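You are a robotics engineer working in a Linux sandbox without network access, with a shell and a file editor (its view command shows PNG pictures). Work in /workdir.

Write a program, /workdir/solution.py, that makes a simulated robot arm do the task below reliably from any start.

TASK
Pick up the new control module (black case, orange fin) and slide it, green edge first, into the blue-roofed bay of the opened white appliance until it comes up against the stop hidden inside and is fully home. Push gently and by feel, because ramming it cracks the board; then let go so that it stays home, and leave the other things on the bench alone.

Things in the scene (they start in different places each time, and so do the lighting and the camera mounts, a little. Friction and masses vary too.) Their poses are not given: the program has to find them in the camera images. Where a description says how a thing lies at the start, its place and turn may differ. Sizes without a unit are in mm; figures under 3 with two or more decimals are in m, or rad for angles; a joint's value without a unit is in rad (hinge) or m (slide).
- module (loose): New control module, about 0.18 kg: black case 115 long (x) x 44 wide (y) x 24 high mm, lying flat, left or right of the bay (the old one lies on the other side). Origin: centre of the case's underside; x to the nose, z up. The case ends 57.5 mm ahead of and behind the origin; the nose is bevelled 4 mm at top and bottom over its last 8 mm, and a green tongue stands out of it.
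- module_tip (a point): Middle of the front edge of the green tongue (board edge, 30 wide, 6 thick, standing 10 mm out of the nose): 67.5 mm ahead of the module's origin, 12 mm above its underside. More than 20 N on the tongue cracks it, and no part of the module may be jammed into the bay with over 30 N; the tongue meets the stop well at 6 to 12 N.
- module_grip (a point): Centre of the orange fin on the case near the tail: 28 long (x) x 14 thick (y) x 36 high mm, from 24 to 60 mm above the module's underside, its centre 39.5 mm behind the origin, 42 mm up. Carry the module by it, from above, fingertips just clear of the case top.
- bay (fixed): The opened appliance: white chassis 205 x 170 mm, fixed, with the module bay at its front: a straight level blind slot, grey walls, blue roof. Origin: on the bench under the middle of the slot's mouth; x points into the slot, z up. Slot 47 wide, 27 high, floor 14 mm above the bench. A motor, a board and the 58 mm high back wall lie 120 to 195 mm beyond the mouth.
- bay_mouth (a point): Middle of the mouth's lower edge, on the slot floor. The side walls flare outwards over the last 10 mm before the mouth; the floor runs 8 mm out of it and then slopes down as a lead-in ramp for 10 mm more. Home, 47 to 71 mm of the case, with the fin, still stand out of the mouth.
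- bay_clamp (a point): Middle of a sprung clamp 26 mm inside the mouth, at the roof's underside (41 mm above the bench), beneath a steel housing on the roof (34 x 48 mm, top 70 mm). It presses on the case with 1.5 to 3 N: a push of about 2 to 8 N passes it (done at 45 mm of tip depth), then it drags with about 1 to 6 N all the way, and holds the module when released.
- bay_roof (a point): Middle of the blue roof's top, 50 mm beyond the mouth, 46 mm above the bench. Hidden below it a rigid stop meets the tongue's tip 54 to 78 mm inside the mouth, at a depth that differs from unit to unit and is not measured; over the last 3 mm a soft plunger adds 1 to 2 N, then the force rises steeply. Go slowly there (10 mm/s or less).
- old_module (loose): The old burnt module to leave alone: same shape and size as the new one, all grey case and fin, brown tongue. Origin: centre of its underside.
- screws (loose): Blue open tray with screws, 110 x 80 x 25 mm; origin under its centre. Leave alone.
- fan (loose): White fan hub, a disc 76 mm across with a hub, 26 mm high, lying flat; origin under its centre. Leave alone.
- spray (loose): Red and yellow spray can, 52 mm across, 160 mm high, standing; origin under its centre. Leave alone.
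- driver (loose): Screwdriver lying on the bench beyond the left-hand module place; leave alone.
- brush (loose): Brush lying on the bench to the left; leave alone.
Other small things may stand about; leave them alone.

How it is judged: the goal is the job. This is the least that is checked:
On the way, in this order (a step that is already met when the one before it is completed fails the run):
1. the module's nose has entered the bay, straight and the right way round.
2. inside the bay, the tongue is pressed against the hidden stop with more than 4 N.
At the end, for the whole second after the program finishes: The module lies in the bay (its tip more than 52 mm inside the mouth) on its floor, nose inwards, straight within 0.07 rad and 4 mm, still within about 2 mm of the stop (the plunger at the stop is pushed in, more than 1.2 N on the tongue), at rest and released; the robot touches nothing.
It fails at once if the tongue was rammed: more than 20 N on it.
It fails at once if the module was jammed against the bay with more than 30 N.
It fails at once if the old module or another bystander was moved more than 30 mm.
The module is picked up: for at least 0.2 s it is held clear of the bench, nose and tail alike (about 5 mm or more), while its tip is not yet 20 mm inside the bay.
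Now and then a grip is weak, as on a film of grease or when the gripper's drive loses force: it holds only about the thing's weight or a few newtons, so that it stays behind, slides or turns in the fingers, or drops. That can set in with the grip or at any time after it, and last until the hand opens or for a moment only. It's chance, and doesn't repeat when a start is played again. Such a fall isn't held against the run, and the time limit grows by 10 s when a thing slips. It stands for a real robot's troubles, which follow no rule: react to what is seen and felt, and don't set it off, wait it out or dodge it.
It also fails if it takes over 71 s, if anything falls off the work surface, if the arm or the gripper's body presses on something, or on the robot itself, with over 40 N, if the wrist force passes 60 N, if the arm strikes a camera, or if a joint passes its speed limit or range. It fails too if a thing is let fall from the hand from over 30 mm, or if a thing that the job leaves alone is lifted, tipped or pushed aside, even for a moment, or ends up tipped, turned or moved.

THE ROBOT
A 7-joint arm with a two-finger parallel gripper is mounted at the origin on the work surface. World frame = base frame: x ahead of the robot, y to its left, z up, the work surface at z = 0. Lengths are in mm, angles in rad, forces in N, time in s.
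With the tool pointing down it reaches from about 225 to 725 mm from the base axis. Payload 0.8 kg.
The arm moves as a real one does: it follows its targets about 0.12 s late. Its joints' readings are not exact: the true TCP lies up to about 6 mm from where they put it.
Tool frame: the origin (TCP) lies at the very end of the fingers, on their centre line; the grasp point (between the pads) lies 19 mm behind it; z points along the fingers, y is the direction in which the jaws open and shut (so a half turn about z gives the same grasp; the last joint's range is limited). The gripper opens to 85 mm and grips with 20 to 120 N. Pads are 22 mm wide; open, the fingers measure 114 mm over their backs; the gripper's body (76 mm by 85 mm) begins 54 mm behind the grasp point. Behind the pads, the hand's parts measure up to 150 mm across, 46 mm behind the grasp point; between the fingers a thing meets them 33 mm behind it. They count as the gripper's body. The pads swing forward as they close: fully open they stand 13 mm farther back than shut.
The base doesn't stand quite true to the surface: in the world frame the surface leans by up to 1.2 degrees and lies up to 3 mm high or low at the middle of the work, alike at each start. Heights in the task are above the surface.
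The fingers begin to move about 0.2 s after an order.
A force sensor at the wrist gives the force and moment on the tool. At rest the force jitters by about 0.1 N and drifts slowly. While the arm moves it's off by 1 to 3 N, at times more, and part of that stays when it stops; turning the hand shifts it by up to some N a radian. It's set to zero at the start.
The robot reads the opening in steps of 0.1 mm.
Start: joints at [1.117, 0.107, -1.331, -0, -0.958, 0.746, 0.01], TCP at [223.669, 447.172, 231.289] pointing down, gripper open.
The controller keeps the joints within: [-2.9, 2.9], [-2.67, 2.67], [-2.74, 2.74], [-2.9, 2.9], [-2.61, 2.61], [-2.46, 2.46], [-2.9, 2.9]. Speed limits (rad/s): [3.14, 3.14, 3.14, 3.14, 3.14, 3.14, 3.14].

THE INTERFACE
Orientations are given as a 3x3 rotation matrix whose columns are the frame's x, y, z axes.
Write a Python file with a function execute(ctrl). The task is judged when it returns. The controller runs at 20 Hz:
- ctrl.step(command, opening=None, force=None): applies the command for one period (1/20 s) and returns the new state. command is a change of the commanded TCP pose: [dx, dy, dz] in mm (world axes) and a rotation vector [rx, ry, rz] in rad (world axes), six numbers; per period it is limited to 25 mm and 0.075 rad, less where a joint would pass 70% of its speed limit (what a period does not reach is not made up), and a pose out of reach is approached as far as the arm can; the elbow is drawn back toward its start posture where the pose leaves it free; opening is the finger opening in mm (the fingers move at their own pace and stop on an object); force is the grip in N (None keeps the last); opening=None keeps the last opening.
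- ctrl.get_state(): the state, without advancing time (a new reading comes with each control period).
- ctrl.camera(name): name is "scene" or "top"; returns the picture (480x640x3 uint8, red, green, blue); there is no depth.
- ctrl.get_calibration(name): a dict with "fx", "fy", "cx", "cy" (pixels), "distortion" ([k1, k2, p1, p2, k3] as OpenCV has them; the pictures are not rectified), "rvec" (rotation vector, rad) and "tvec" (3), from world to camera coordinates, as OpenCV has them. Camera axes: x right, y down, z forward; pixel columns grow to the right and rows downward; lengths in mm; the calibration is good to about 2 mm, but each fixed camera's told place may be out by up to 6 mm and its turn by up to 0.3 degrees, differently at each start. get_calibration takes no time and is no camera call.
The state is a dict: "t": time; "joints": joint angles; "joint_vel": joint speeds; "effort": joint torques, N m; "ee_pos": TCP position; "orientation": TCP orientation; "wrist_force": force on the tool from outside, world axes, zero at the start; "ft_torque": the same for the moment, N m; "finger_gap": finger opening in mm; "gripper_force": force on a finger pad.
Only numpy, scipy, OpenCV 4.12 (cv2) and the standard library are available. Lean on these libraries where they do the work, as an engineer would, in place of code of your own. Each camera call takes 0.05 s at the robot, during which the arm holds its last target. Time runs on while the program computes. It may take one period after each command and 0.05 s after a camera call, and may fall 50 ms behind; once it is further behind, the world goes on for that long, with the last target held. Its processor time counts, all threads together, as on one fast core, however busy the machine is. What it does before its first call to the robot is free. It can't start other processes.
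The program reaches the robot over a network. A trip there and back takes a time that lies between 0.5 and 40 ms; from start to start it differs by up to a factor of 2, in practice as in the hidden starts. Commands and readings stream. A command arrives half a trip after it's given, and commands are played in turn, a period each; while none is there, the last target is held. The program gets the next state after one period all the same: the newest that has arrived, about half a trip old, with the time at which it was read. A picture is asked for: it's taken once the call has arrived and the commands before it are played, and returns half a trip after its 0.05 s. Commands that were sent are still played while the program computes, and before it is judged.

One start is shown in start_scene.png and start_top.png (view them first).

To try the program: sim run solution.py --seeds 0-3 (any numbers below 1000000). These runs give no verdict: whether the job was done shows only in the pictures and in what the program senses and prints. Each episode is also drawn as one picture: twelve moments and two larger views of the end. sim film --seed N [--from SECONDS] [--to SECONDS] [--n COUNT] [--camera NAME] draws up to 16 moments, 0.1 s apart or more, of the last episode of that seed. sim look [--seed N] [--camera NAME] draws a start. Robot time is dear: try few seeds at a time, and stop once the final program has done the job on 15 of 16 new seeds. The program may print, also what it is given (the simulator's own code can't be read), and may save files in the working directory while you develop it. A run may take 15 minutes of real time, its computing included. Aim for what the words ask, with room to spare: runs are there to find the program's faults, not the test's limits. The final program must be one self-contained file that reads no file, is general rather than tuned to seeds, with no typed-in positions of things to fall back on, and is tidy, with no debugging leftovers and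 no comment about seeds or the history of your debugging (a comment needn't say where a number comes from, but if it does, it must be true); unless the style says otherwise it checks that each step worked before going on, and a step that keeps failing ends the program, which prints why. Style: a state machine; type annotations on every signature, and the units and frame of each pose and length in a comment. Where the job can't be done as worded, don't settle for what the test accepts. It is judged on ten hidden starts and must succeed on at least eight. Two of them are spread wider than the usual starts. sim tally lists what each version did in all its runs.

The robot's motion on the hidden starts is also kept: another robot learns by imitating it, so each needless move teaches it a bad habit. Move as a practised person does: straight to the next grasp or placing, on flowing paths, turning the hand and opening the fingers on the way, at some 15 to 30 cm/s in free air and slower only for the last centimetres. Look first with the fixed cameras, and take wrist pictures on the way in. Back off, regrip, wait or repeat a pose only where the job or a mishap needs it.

View /workdir/start_scene.png

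View /workdir/start_top.png

```bash
cd /workdir; ls -la; sim --help; sim run --help; sim look --help; sim film --help; nproc; python3 -V
```

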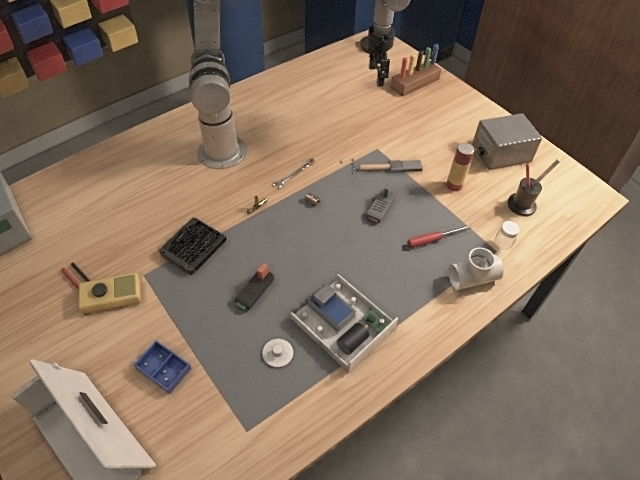

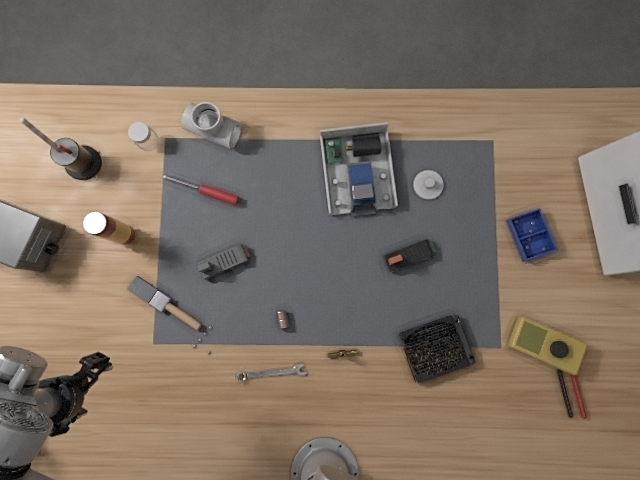

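```text
total 812
drwxr-xr-x  3 agent agent   4096 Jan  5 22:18 .
drwxr-xr-x 23 root  root    4096 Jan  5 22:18 ..
drwxr-xr-x  2 agent agent   4096 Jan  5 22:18 pics
-rw-r--r--  1 agent agent 431305 Jan  1  1970 start_scene.png
-rw-r--r--  1 agent agent 382628 Jan  1  1970 start_top.png
usage: sim [-h] {run,look,film,tally} ...

positional arguments:
  {run,look,film,tally}

options:
  -h, --help            show this help message and exit
usage: sim run [-h] [--seeds SEEDS] [--film] program

positional arguments:
  program

options:
  -h, --help     show this help message and exit
  --seeds SEEDS
  --film
usage: sim look [-h] [--seed SEED] [--camera CAMERA]

options:
  -h, --help       show this help message and exit
  --seed SEED
  --camera CAMERA
usage: sim film [-h] [--seed SEED] [--from START] [--to STOP] [--n N]
                [--camera CAMERA]

options:
  -h, --help       show this help message and exit
  --seed SEED
  --from START
  --to STOP
  --n N
  --camera CAMERA
4
Python 3.13.15
```

```bash
cd /workdir; mkdir -p data; cat > grab.py <<'E'
import numpy as np, pickle, os, time
def execute(ctrl):
    d={}
    for n in ("top","scene"):
        d[n]=[ctrl.camera(n) for _ in range(3)]
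        d[n+"_cal"]=ctrl.get_calibration(n)
    d["state"]=ctrl.get_state()
    k="%08x"%(int(abs(d["top_cal"]["tvec"][0])*1e6)%(1<<32))
    print(k,d["top_cal"],d["scene_cal"],d["state"])
    pickle.dump(d,open(f"data/g_{k}.pkl","wb"))
E
time sim run grab.py --seeds 0-7; ls data pics; python3 -c "import matplotlib, mujoco"
```

```text
seed 0: ran (1.67 s)
  peaks (forces smoothed over 0.04 s; joint_speed as a share of its limit): {'wrist_N': 0.58, 'joint_speed': 0.01}
  printed:
    00e2172c {'fx': 490.3532069465296, 'fy': 490.3532069465296, 'cx': 324.9277734907327, 'cy': 245.34938913758697, 'distortion': array([0.04780959, 0.        , 0.        , 0.        , 0.        ]), 'rvec': array([ 2.1500528 , -2.16411072,  0.15794506]), 'tvec': array([ -14.81706815,  528.03101743, 1129.66395606])} {'fx': 514.6282115426363, 'fy': 514.6282115426363, 'cx': 316.08476679647873, 'cy': 237.57057021949004, 'distortion': array([-0.15293537,  0.        ,  0.        ,  0.        ,  0.        ]), 'rvec': array([ 2.30786163,  1.0832131 , -0.36749131]), 'tvec': array([-323.18120363, -284.05476231, 1674.64803104])} {'t': 0.3667, 'joints': array([ 1.11717547,  0.11632907, -1.34284049,  0.00137979, -0.96119946,
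            0.74625664,  0.0100818 ]), 'joint_vel': array([ 2.32542385e-03, -5.86259106e-03,  5.05523061e-03, -6.33992635e-05,
            2.04790325e-03, -1.57166155e-03,  3.36710287e-04]), 'effort': array([-1.39193466e-01, -2.51776791e+01,  2.13918543e+01, -7.89075637e-01,
            1.78578204e+00,  7.32118715e-02, -6.58044013e-03]), 'ee_pos': array([220.45725292, 441.94870958, 220.57116739]), 'orientation': array([[ 0.44695724,  0.89447216, -0.01219763],
           [ 0.89420472, -0.44712225, -0.02190005],
           [-0.02504282, -0.00111879, -0.99968575]]), 'wrist_force': array([-0.61295865, -0.30737334, -0.58620559]), 'ft_torque': array([-0.01859625,  0.0187074 ,  0.003776  ]), 'gripper_force': 0.0, 'finger_gap': 85.38600000000001}
seed 1: ran (1.67 s)
  peaks (forces smoothed over 0.04 s; joint_speed as a share of its limit): {'wrist_N': 0.58, 'joint_speed': 0.01}
  printed:
    006809cb {'fx': 490.3532069465296, 'fy': 490.3532069465296, 'cx': 324.9277734907327, 'cy': 245.34938913758697, 'distortion': array([0.04780959, 0.        , 0.        , 0.        , 0.        ]), 'rvec': array([ 2.12902199, -2.17107556,  0.16214731]), 'tvec': array([   6.81825139,  523.81780527, 1148.42789079])} {'fx': 514.6282115426363, 'fy': 514.6282115426363, 'cx': 316.08476679647873, 'cy': 237.57057021949004, 'distortion': array([-0.15293537,  0.        ,  0.        ,  0.        ,  0.        ]), 'rvec': array([ 2.29326738,  1.04929449, -0.36500083]), 'tvec': array([-339.56172668, -273.05606447, 1655.22060728])} {'t': 0.3667, 'joints': array([ 1.11717042,  0.11631929, -1.34286439,  0.00139885, -0.96120893,
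            0.74627273,  0.01010063]), 'joint_vel': array([ 0.00305356, -0.00600146,  0.00563297,  0.00044465,  0.00198797,
           -0.00180824, -0.00043479]), 'effort': array([-1.33512336e-01, -2.51709401e+01,  2.13944740e+01, -7.76420291e-01,
            1.77648375e+00,  6.69801243e-02,  1.17142902e-03]), 'ee_pos': array([220.4451743 , 441.93589852, 220.56430876]), 'orientation': array([[ 0.44697582,  0.8944624 , -0.01223209],
           [ 0.89419432, -0.44714172, -0.02192739],
           [-0.0250827 , -0.00113686, -0.99968473]]), 'wrist_force': array([ 0.10087108,  0.20334155, -0.54844937]), 'ft_torque': array([-0.00539842,  0.00479582, -0.00094141]), 'gripper_force': 0.0, 'finger_gap': 85.38600000000001}
seed 2: ran (1.66 s)
  peaks (forces smoothed over 0.04 s; joint_speed as a share of its limit): {'wrist_N': 0.58, 'joint_speed': 0.01}
  printed:
    0189bcdc {'fx': 490.3532069465296, 'fy': 490.3532069465296, 'cx': 324.9277734907327, 'cy': 245.34938913758697, 'distortion': array([0.04780959, 0.        , 0.        , 0.        , 0.        ]), 'rvec': array([ 2.18417721, -2.14682322,  0.18836613]), 'tvec': array([ -25.80399631,  530.34661206, 1154.31156172])} {'fx': 514.6282115426363, 'fy': 514.6282115426363, 'cx': 316.08476679647873, 'cy': 237.57057021949004, 'distortion': array([-0.15293537,  0.        ,  0.        ,  0.        ,  0.        ]), 'rvec': array([ 2.31526734,  1.08059855, -0.38470189]), 'tvec': array([-321.98501276, -301.593054  , 1673.17649457])} {'t': 0.3583, 'joints': array([ 1.11712952,  0.11634381, -1.34289732,  0.00139955, -0.96123727,
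            0.74630023,  0.01010761]), 'joint_vel': array([ 2.48880092e-03, -1.55351559e-03,  2.49261291e-03,  2.01629970e-03,
            9.06865022e-05, -1.31787571e-03, -1.14979119e-04]), 'effort': array([-1.40448572e-01, -2.51664812e+01,  2.14069188e+01, -7.83270514e-01,
            1.79349143e+00,  7.78445806e-02,  5.23656654e-03]), 'ee_pos': array([220.44843753, 441.89715713, 220.53534028]), 'orientation': array([[ 0.44701723,  0.89444101, -0.01228323],
           [ 0.89417043, -0.44718451, -0.02202838],
           [-0.02519596, -0.00113624, -0.99968189]]), 'wrist_force': array([-0.00301055, -0.41071392, -0.72107434]), 'ft_torque': array([-0.0044038 ,  0.01468627, -0.00415737]), 'gripper_force': 0.0, 'finger_gap': 85.38600000000001}
seed 3: ran (1.65 s)
  peaks (forces smoothed over 0.04 s; joint_speed as a share of its limit): {'wrist_N': 0.58, 'joint_speed': 0.01}
  printed:
    003cbf15 {'fx': 490.3532069465296, 'fy': 490.3532069465296, 'cx': 324.9277734907327, 'cy': 245.34938913758697, 'distortion': array([0.04780959, 0.        , 0.        , 0.        , 0.        ]), 'rvec': array([ 2.19088977, -2.14034036,  0.11791567]), 'tvec': array([  -3.9810777 ,  508.40647197, 1169.35979602])} {'fx': 514.6282115426363, 'fy': 514.6282115426363, 'cx': 316.08476679647873, 'cy': 237.57057021949004, 'distortion': array([-0.15293537,  0.        ,  0.        ,  0.        ,  0.        ]), 'rvec': array([ 2.30868326,  1.08369028, -0.37577565]), 'tvec': array([-318.24501213, -306.12406545, 1678.29989927])} {'t': 0.35, 'joints': array([ 1.11712088,  0.11636186, -1.34288703,  0.00136785, -0.96125479,
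            0.74626506,  0.01008853]), 'joint_vel': array([ 2.08379865e-03,  1.90365790e-03, -1.01434043e-03,  1.18342558e-03,
           -7.59251639e-05,  1.15714286e-04,  3.50870899e-04]), 'effort': array([-1.44956887e-01, -2.51746925e+01,  2.13964015e+01, -7.73512365e-01,
            1.78470409e+00,  7.30380085e-02,  6.03813329e-03]), 'ee_pos': array([220.46671186, 441.89552308, 220.52998249]), 'orientation': array([[ 0.44701188,  0.89444413, -0.01225086],
           [ 0.89417339, -0.44717836, -0.02203314],
           [-0.02518573, -0.00110532, -0.99968218]]), 'wrist_force': array([-0.05196472, -0.36893673, -0.85740069]), 'ft_torque': array([-0.01553853,  0.01300722, -0.003669  ]), 'gripper_force': 0.0, 'finger_gap': 85.38600000000001}
seed 4: ran (1.66 s)
  peaks (forces smoothed over 0.04 s; joint_speed as a share of its limit): {'wrist_N': 0.58, 'joint_speed': 0.01}
  printed:
    004a6273 {'fx': 490.3532069465296, 'fy': 490.3532069465296, 'cx': 324.9277734907327, 'cy': 245.34938913758697, 'distortion': array([0.04780959, 0.        , 0.        , 0.        , 0.        ]), 'rvec': array([ 2.15545381, -2.13086389,  0.15020401]), 'tvec': array([  -4.87486735,  527.82043629, 1150.63667567])} {'fx': 514.6282115426363, 'fy': 514.6282115426363, 'cx': 316.08476679647873, 'cy': 237.57057021949004, 'distortion': array([-0.15293537,  0.        ,  0.        ,  0.        ,  0.        ]), 'rvec': array([ 2.28899628,  1.08324863, -0.39213651]), 'tvec': array([-322.62583244, -259.8851148 , 1675.48640659])} {'t': 0.3583, 'joints': array([ 1.11714113,  0.11638856, -1.3428594 ,  0.00135446, -0.96125741,
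            0.74626208,  0.01006743]), 'joint_vel': array([ 1.86184528e-03, -1.65269376e-03,  2.36828577e-03,  1.56434602e-03,
            7.58751950e-04, -1.05227191e-03,  8.85228314e-05]), 'effort': array([-1.41380658e-01, -2.51601288e+01,  2.13967610e+01, -7.70769331e-01,
            1.79071878e+00,  6.36354099e-02, -5.54422857e-03]), 'ee_pos': array([220.46622779, 441.90493746, 220.52940345]), 'orientation': array([[ 0.44697656,  0.89446196, -0.01223793],
           [ 0.89419109, -0.44714273, -0.02203804],
           [-0.02518429, -0.00109256, -0.99968223]]), 'wrist_force': array([ 0.13375214, -0.05645718, -0.72226454]), 'ft_torque': array([-0.00349956,  0.00476465,  0.00404151]), 'gripper_force': 0.0, 'finger_gap': 85.38600000000001}
seed 5: ran (1.67 s)
  peaks (forces smoothed over 0.04 s; joint_speed as a share of its limit): {'wrist_N': 0.58, 'joint_speed': 0.01}
  printed:
    0071ad86 {'fx': 490.3532069465296, 'fy': 490.3532069465296, 'cx': 324.9277734907327, 'cy': 245.34938913758697, 'distortion': array([0.04780959, 0.        , 0.        , 0.        , 0.        ]), 'rvec': array([ 2.15109833, -2.18192562,  0.17089071]), 'tvec': array([  -7.44999028,  517.22144977, 1145.03005617])} {'fx': 514.6282115426363, 'fy': 514.6282115426363, 'cx': 316.08476679647873, 'cy': 237.57057021949004, 'distortion': array([-0.15293537,  0.        ,  0.        ,  0.        ,  0.        ]), 'rvec': array([ 2.30005209,  1.08311853, -0.35890043]), 'tvec': array([-328.77053696, -296.04308129, 1669.77367202])} {'t': 0.3667, 'joints': array([ 1.11715553,  0.11634503, -1.34285318,  0.00137023, -0.96122617,
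            0.74626781,  0.01012692]), 'joint_vel': array([ 2.50037028e-03, -5.22667837e-03,  6.01366672e-03,  4.05717493e-04,
            1.88384466e-03, -1.28232734e-03, -5.39949795e-05]), 'effort': array([-1.35207976e-01, -2.51754743e+01,  2.13882540e+01, -7.72948237e-01,
            1.79401948e+00,  6.34218396e-02,  4.54868075e-04]), 'ee_pos': array([220.46092238, 441.92489742, 220.55580299]), 'orientation': array([[ 0.44701583,  0.89444259, -0.01221869],
           [ 0.89417357, -0.44718142, -0.02196374],
           [-0.02510928, -0.00110749, -0.9996841 ]]), 'wrist_force': array([ 0.07480355, -0.31512235, -0.31805529]), 'ft_torque': array([-0.01770732, -0.00017708,  0.01873522]), 'gripper_force': 0.0, 'finger_gap': 85.38600000000001}
seed 6: ran (1.66 s)
  peaks (forces smoothed over 0.04 s; joint_speed as a share of its limit): {'wrist_N': 0.58, 'joint_speed': 0.01}
  printed:
    01a227d5 {'fx': 490.3532069465296, 'fy': 490.3532069465296, 'cx': 324.9277734907327, 'cy': 245.34938913758697, 'distortion': array([0.04780959, 0.        , 0.        , 0.        , 0.        ]), 'rvec': array([ 2.18028721, -2.15113869,  0.14066692]), 'tvec': array([ -27.40424502,  530.53461006, 1150.01871074])} {'fx': 514.6282115426363, 'fy': 514.6282115426363, 'cx': 316.08476679647873, 'cy': 237.57057021949004, 'distortion': array([-0.15293537,  0.        ,  0.        ,  0.        ,  0.        ]), 'rvec': array([ 2.30669412,  1.06594679, -0.36484837]), 'tvec': array([-335.84083468, -277.178477  , 1671.02097456])} {'t': 0.3583, 'joints': array([ 1.11712882,  0.11633043, -1.34288686,  0.00135279, -0.96121208,
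            0.74629578,  0.01011852]), 'joint_vel': array([ 0.00175886, -0.00242598,  0.00264167,  0.00235023,  0.00059551,
           -0.00096654, -0.00075169]), 'effort': array([-1.27212175e-01, -2.51777801e+01,  2.13963345e+01, -7.79427641e-01,
            1.79862673e+00,  6.57037829e-02, -6.02293640e-03]), 'ee_pos': array([220.47282684, 441.90304319, 220.54891849]), 'orientation': array([[ 0.44703394,  0.89443355, -0.01221818],
           [ 0.89416359, -0.44719955, -0.02200059],
           [-0.02514203, -0.00109004, -0.99968329]]), 'wrist_force': array([-0.18114728, -0.01363448, -0.70535965]), 'ft_torque': array([0.00100695, 0.01230148, 0.0077464 ]), 'gripper_force': 0.0, 'finger_gap': 85.38600000000001}
seed 7: ran (1.66 s)
  peaks (forces smoothed over 0.04 s; joint_speed as a share of its limit): {'wrist_N': 0.58, 'joint_speed': 0.01}
  printed:
    008db2e8 {'fx': 490.3532069465296, 'fy': 490.3532069465296, 'cx': 324.9277734907327, 'cy': 245.34938913758697, 'distortion': array([0.04780959, 0.        , 0.        , 0.        , 0.        ]), 'rvec': array([ 2.17351848, -2.11075175,  0.15193292]), 'tvec': array([  -9.2863767 ,  522.34458924, 1131.28383958])} {'fx': 514.6282115426363, 'fy': 514.6282115426363, 'cx': 316.08476679647873, 'cy': 237.57057021949004, 'distortion': array([-0.15293537,  0.        ,  0.        ,  0.        ,  0.        ]), 'rvec': array([ 2.32660744,  1.02454098, -0.37921165]), 'tvec': array([-333.50477574, -282.24071076, 1647.13827036])} {'t': 0.3583, 'joints': array([ 1.1171318 ,  0.11638378, -1.34291801,  0.00134891, -0.96125008,
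            0.74628558,  0.01007858]), 'joint_vel': array([ 2.02589239e-03, -1.88859187e-03,  2.12812364e-03,  1.75713539e-03,
            8.93368736e-04, -1.82555812e-03, -4.55861324e-05]), 'effort': array([-1.29939334e-01, -2.51633460e+01,  2.13956208e+01, -7.76239341e-01,
            1.79565978e+00,  6.68480211e-02,  1.15135728e-03]), 'ee_pos': array([220.46138075, 441.87933035, 220.50561466]), 'orientation': array([[ 0.44699476,  0.89445251, -0.01226385],
           [ 0.89418002, -0.44716164, -0.02210323],
           [-0.02525421, -0.00108606, -0.99968047]]), 'wrist_force': array([-0.17040303,  0.11618876, -0.7101471 ]), 'ft_torque': array([-0.00223477,  0.01158143, -0.00270758]), 'gripper_force': 0.0, 'finger_gap': 85.38600000000001}
8 run
data:
g_003cbf15.pkl
g_004a6273.pkl
g_006809cb.pkl
g_0071ad86.pkl
g_008db2e8.pkl
g_00e2172c.pkl
g_0189bcdc.pkl
g_01a227d5.pkl

pics:

real	0m8.953s
user	0m0.021s
sys	0m0.004s
Traceback (most recent call last):
  File "<string>", line 1, in <module>
    import matplotlib, mujoco
ModuleNotFoundError: No module named 'matplotlib'
```

```bash
cd /workdir; i=0; for k in 00e2172c 006809cb 0189bcdc 003cbf15 004a6273 0071ad86 01a227d5 008db2e8; do mv data/g_$k.pkl data/s$i.pkl; i=$((i+1)); done
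cat > v1.py <<'E'
import pickle,cv2,numpy as np
D=[pickle.load(open(f"data/s{i}.pkl","rb")) for i in range(8)]
for n in("top","scene"):
    im=[d[n][0][...,::-1] for d in D]
    cv2.imwrite(f"m_{n}.png",np.vstack([np.hstack(im[0:3]),np.hstack(im[3:6]),np.hstack(im[6:8]+im[:1])]))
    print(np.std(D[0][n][0].astype(float)-D[0][n][1])/1.414)
    for d in D:
        c=d[n+"_cal"];R=cv2.Rodrigues(c["rvec"])[0];print(-R.T@c["tvec"])
E
python3 v1.py
```

View /workdir/m_top.png

View /workdir/m_scene.png

```text
1.6293189882236085
[ 371.59355204   -4.24424452 1190.41050607]
[ 354.26351693    6.52288518 1211.51682388]
[ 365.73617883   23.52603025 1216.57393119]
[ 378.77368922    6.73639294 1217.530466  ]
[ 355.34834206   -6.54822489 1215.01753619]
[ 364.14139292   18.28260445 1202.38685635]
[ 391.32817455   -7.69290782 1204.80873135]
[ 350.92685919   -3.0511845  1195.64805112]
1.7652111958018613
[1153.63972793 -516.96408942 1179.59430934]
[1156.11356049 -538.73120907 1141.39702074]
[1172.82835329 -510.9395106  1165.14667355]
[1172.06344827 -526.36779067 1166.57044591]
[1169.63090232 -501.28920207 1165.99960873]
[1159.85372567 -529.29903031 1165.52887536]
[1155.24012359 -522.83131157 1172.17564735]
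[1147.56373558 -534.50459747 1140.76818154]
```

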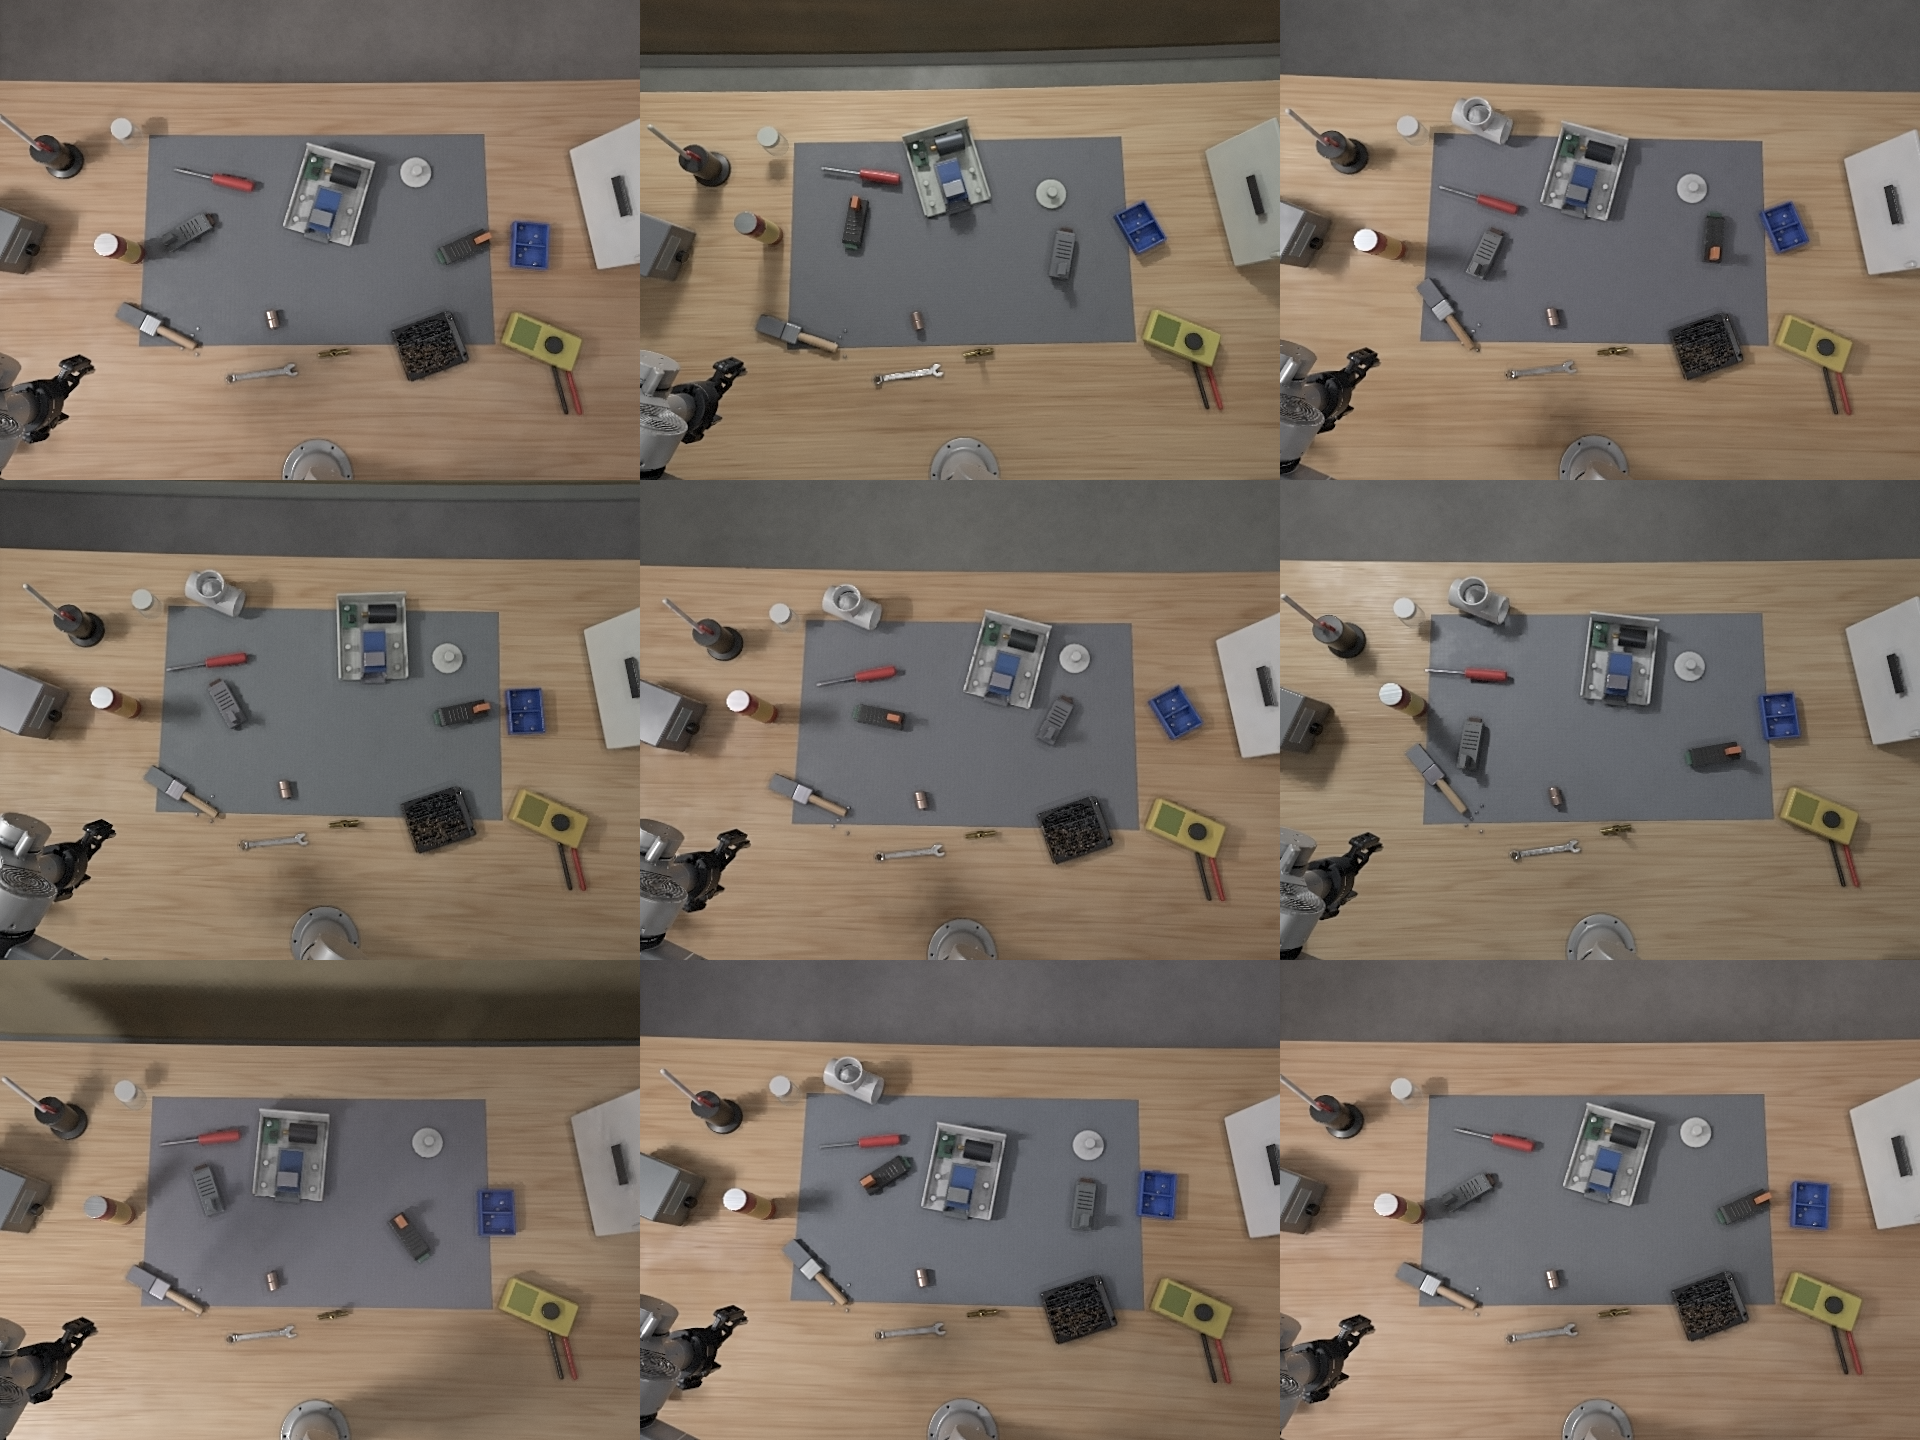

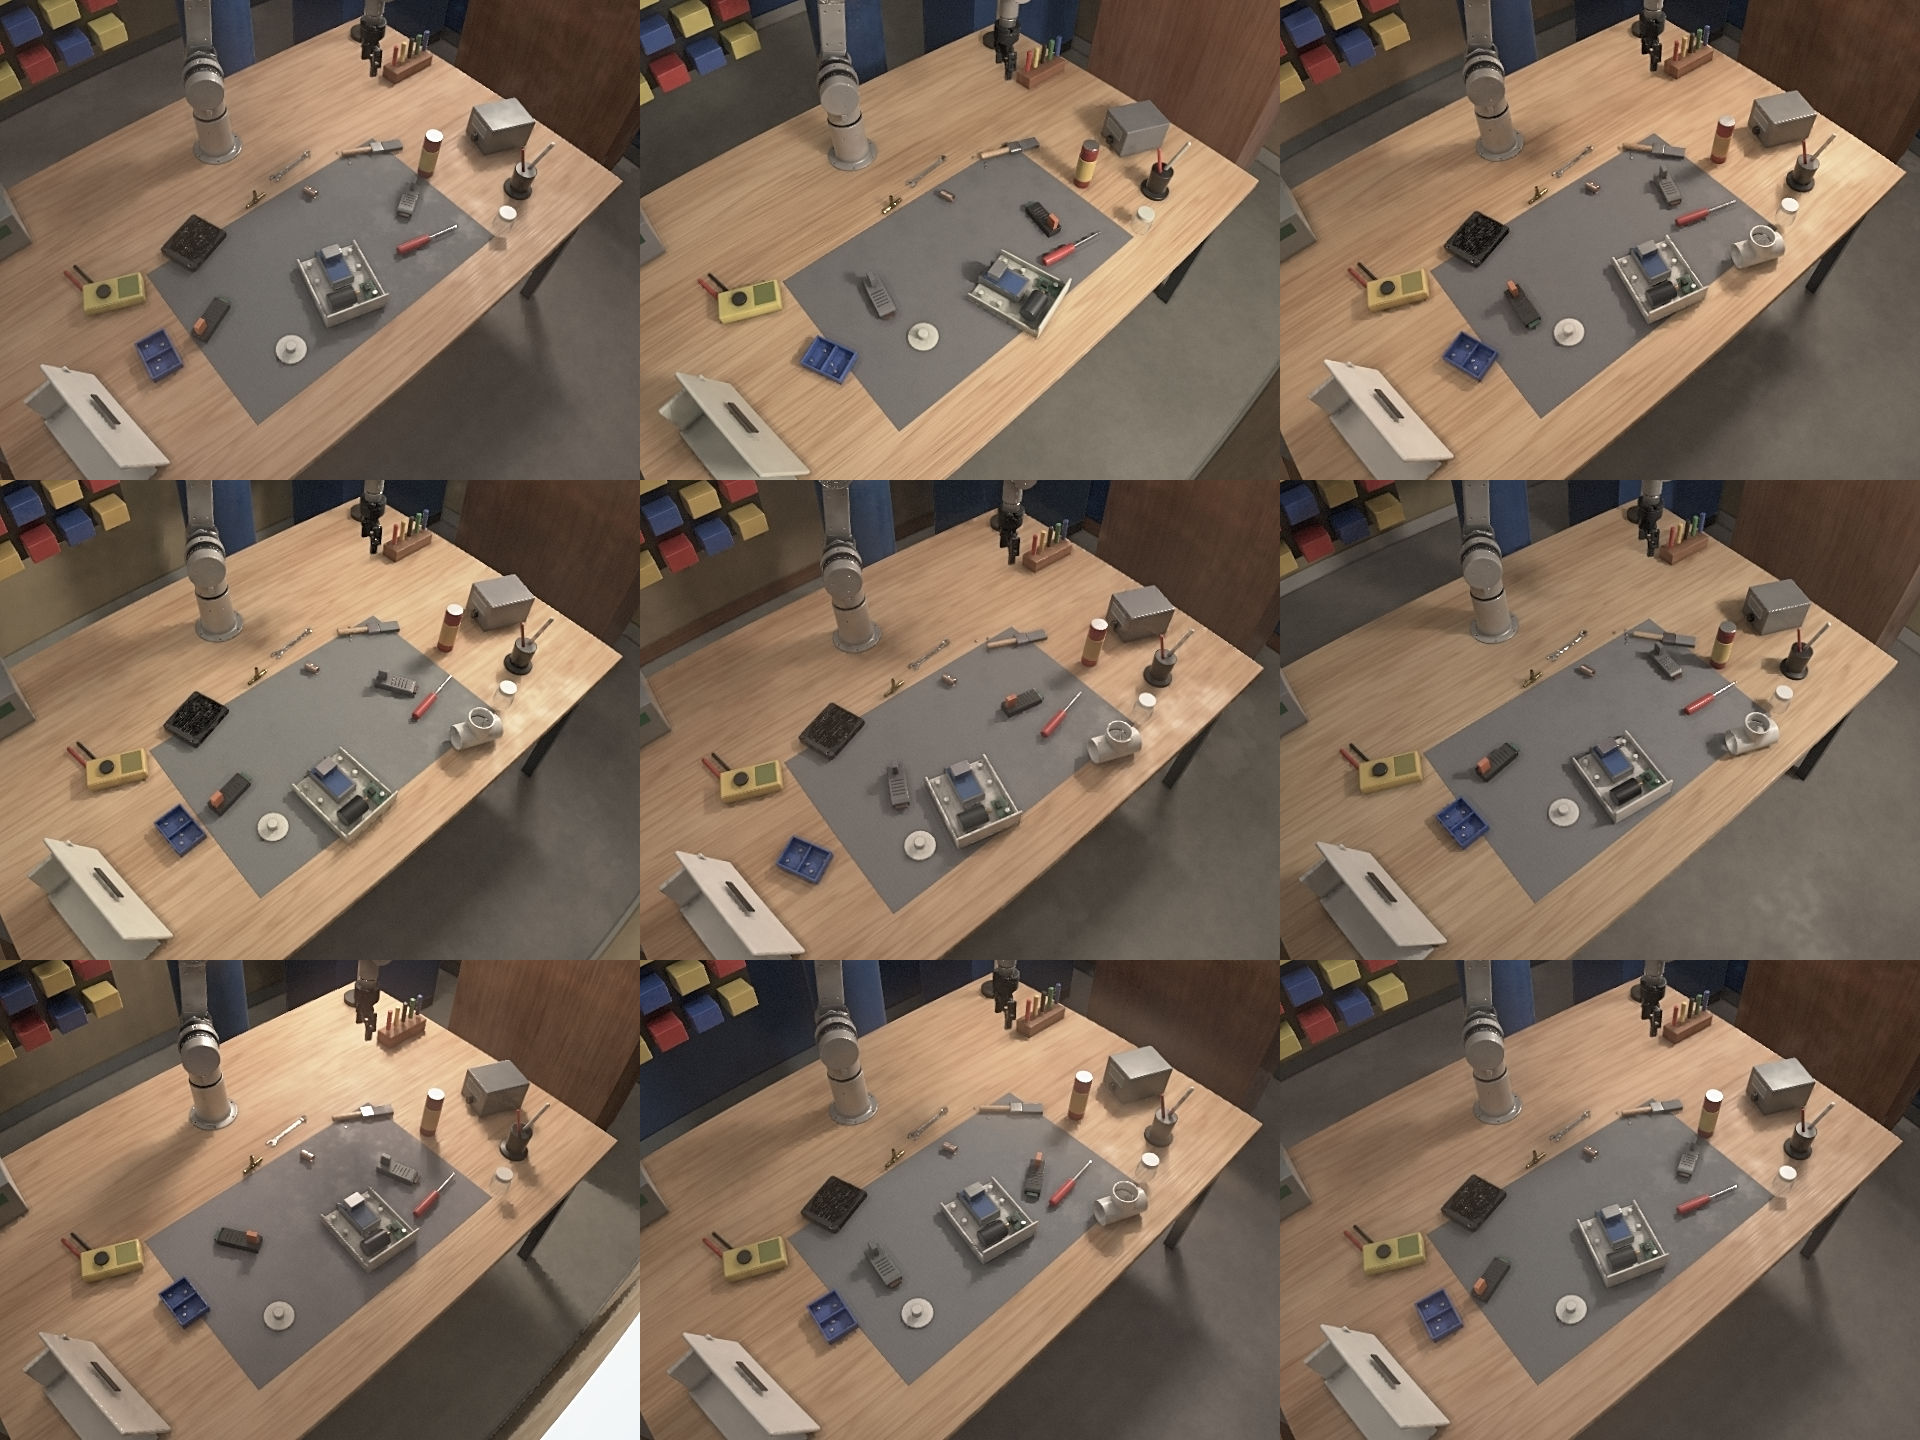

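```bash
cd /workdir; cat > v2.py <<'E'
import pickle,cv2,numpy as np
D=[pickle.load(open(f"data/s{i}.pkl","rb")) for i in range(8)]
def crop(i,n,x,y,r,s):
    im=np.mean(D[i][n],0).astype(np.uint8)[...,::-1]
    return cv2.resize(im[y-r:y+r,x-r:x+r],(s,s),interpolation=cv2.INTER_CUBIC)
cv2.imwrite("z1.png",np.vstack([np.hstack([crop(0,"top",328,195,60,660),crop(1,"top",308,170,60,660),crop(3,"top",372,160,60,660)]),np.hstack([crop(0,"scene",340,280,60,660),crop(1,"scene",380,290,60,660),crop(3,"scene",345,312,60,660)])]))
cv2.imwrite("z2.png",np.vstack([np.hstack([crop(0,"top",463,247,40,480),crop(1,"top",215,222,40,480),crop(2,"top",433,238,40,480),crop(7,"top",246,215,40,480)]),np.hstack([crop(0,"scene",210,320,40,480),crop(1,"scene",403,217,40,480),crop(2,"scene",243,305,40,480),crop(7,"scene",395,217,40,480)])]))
E
python3 v2.py
```

View /workdir/z1.png

View /workdir/z2.png

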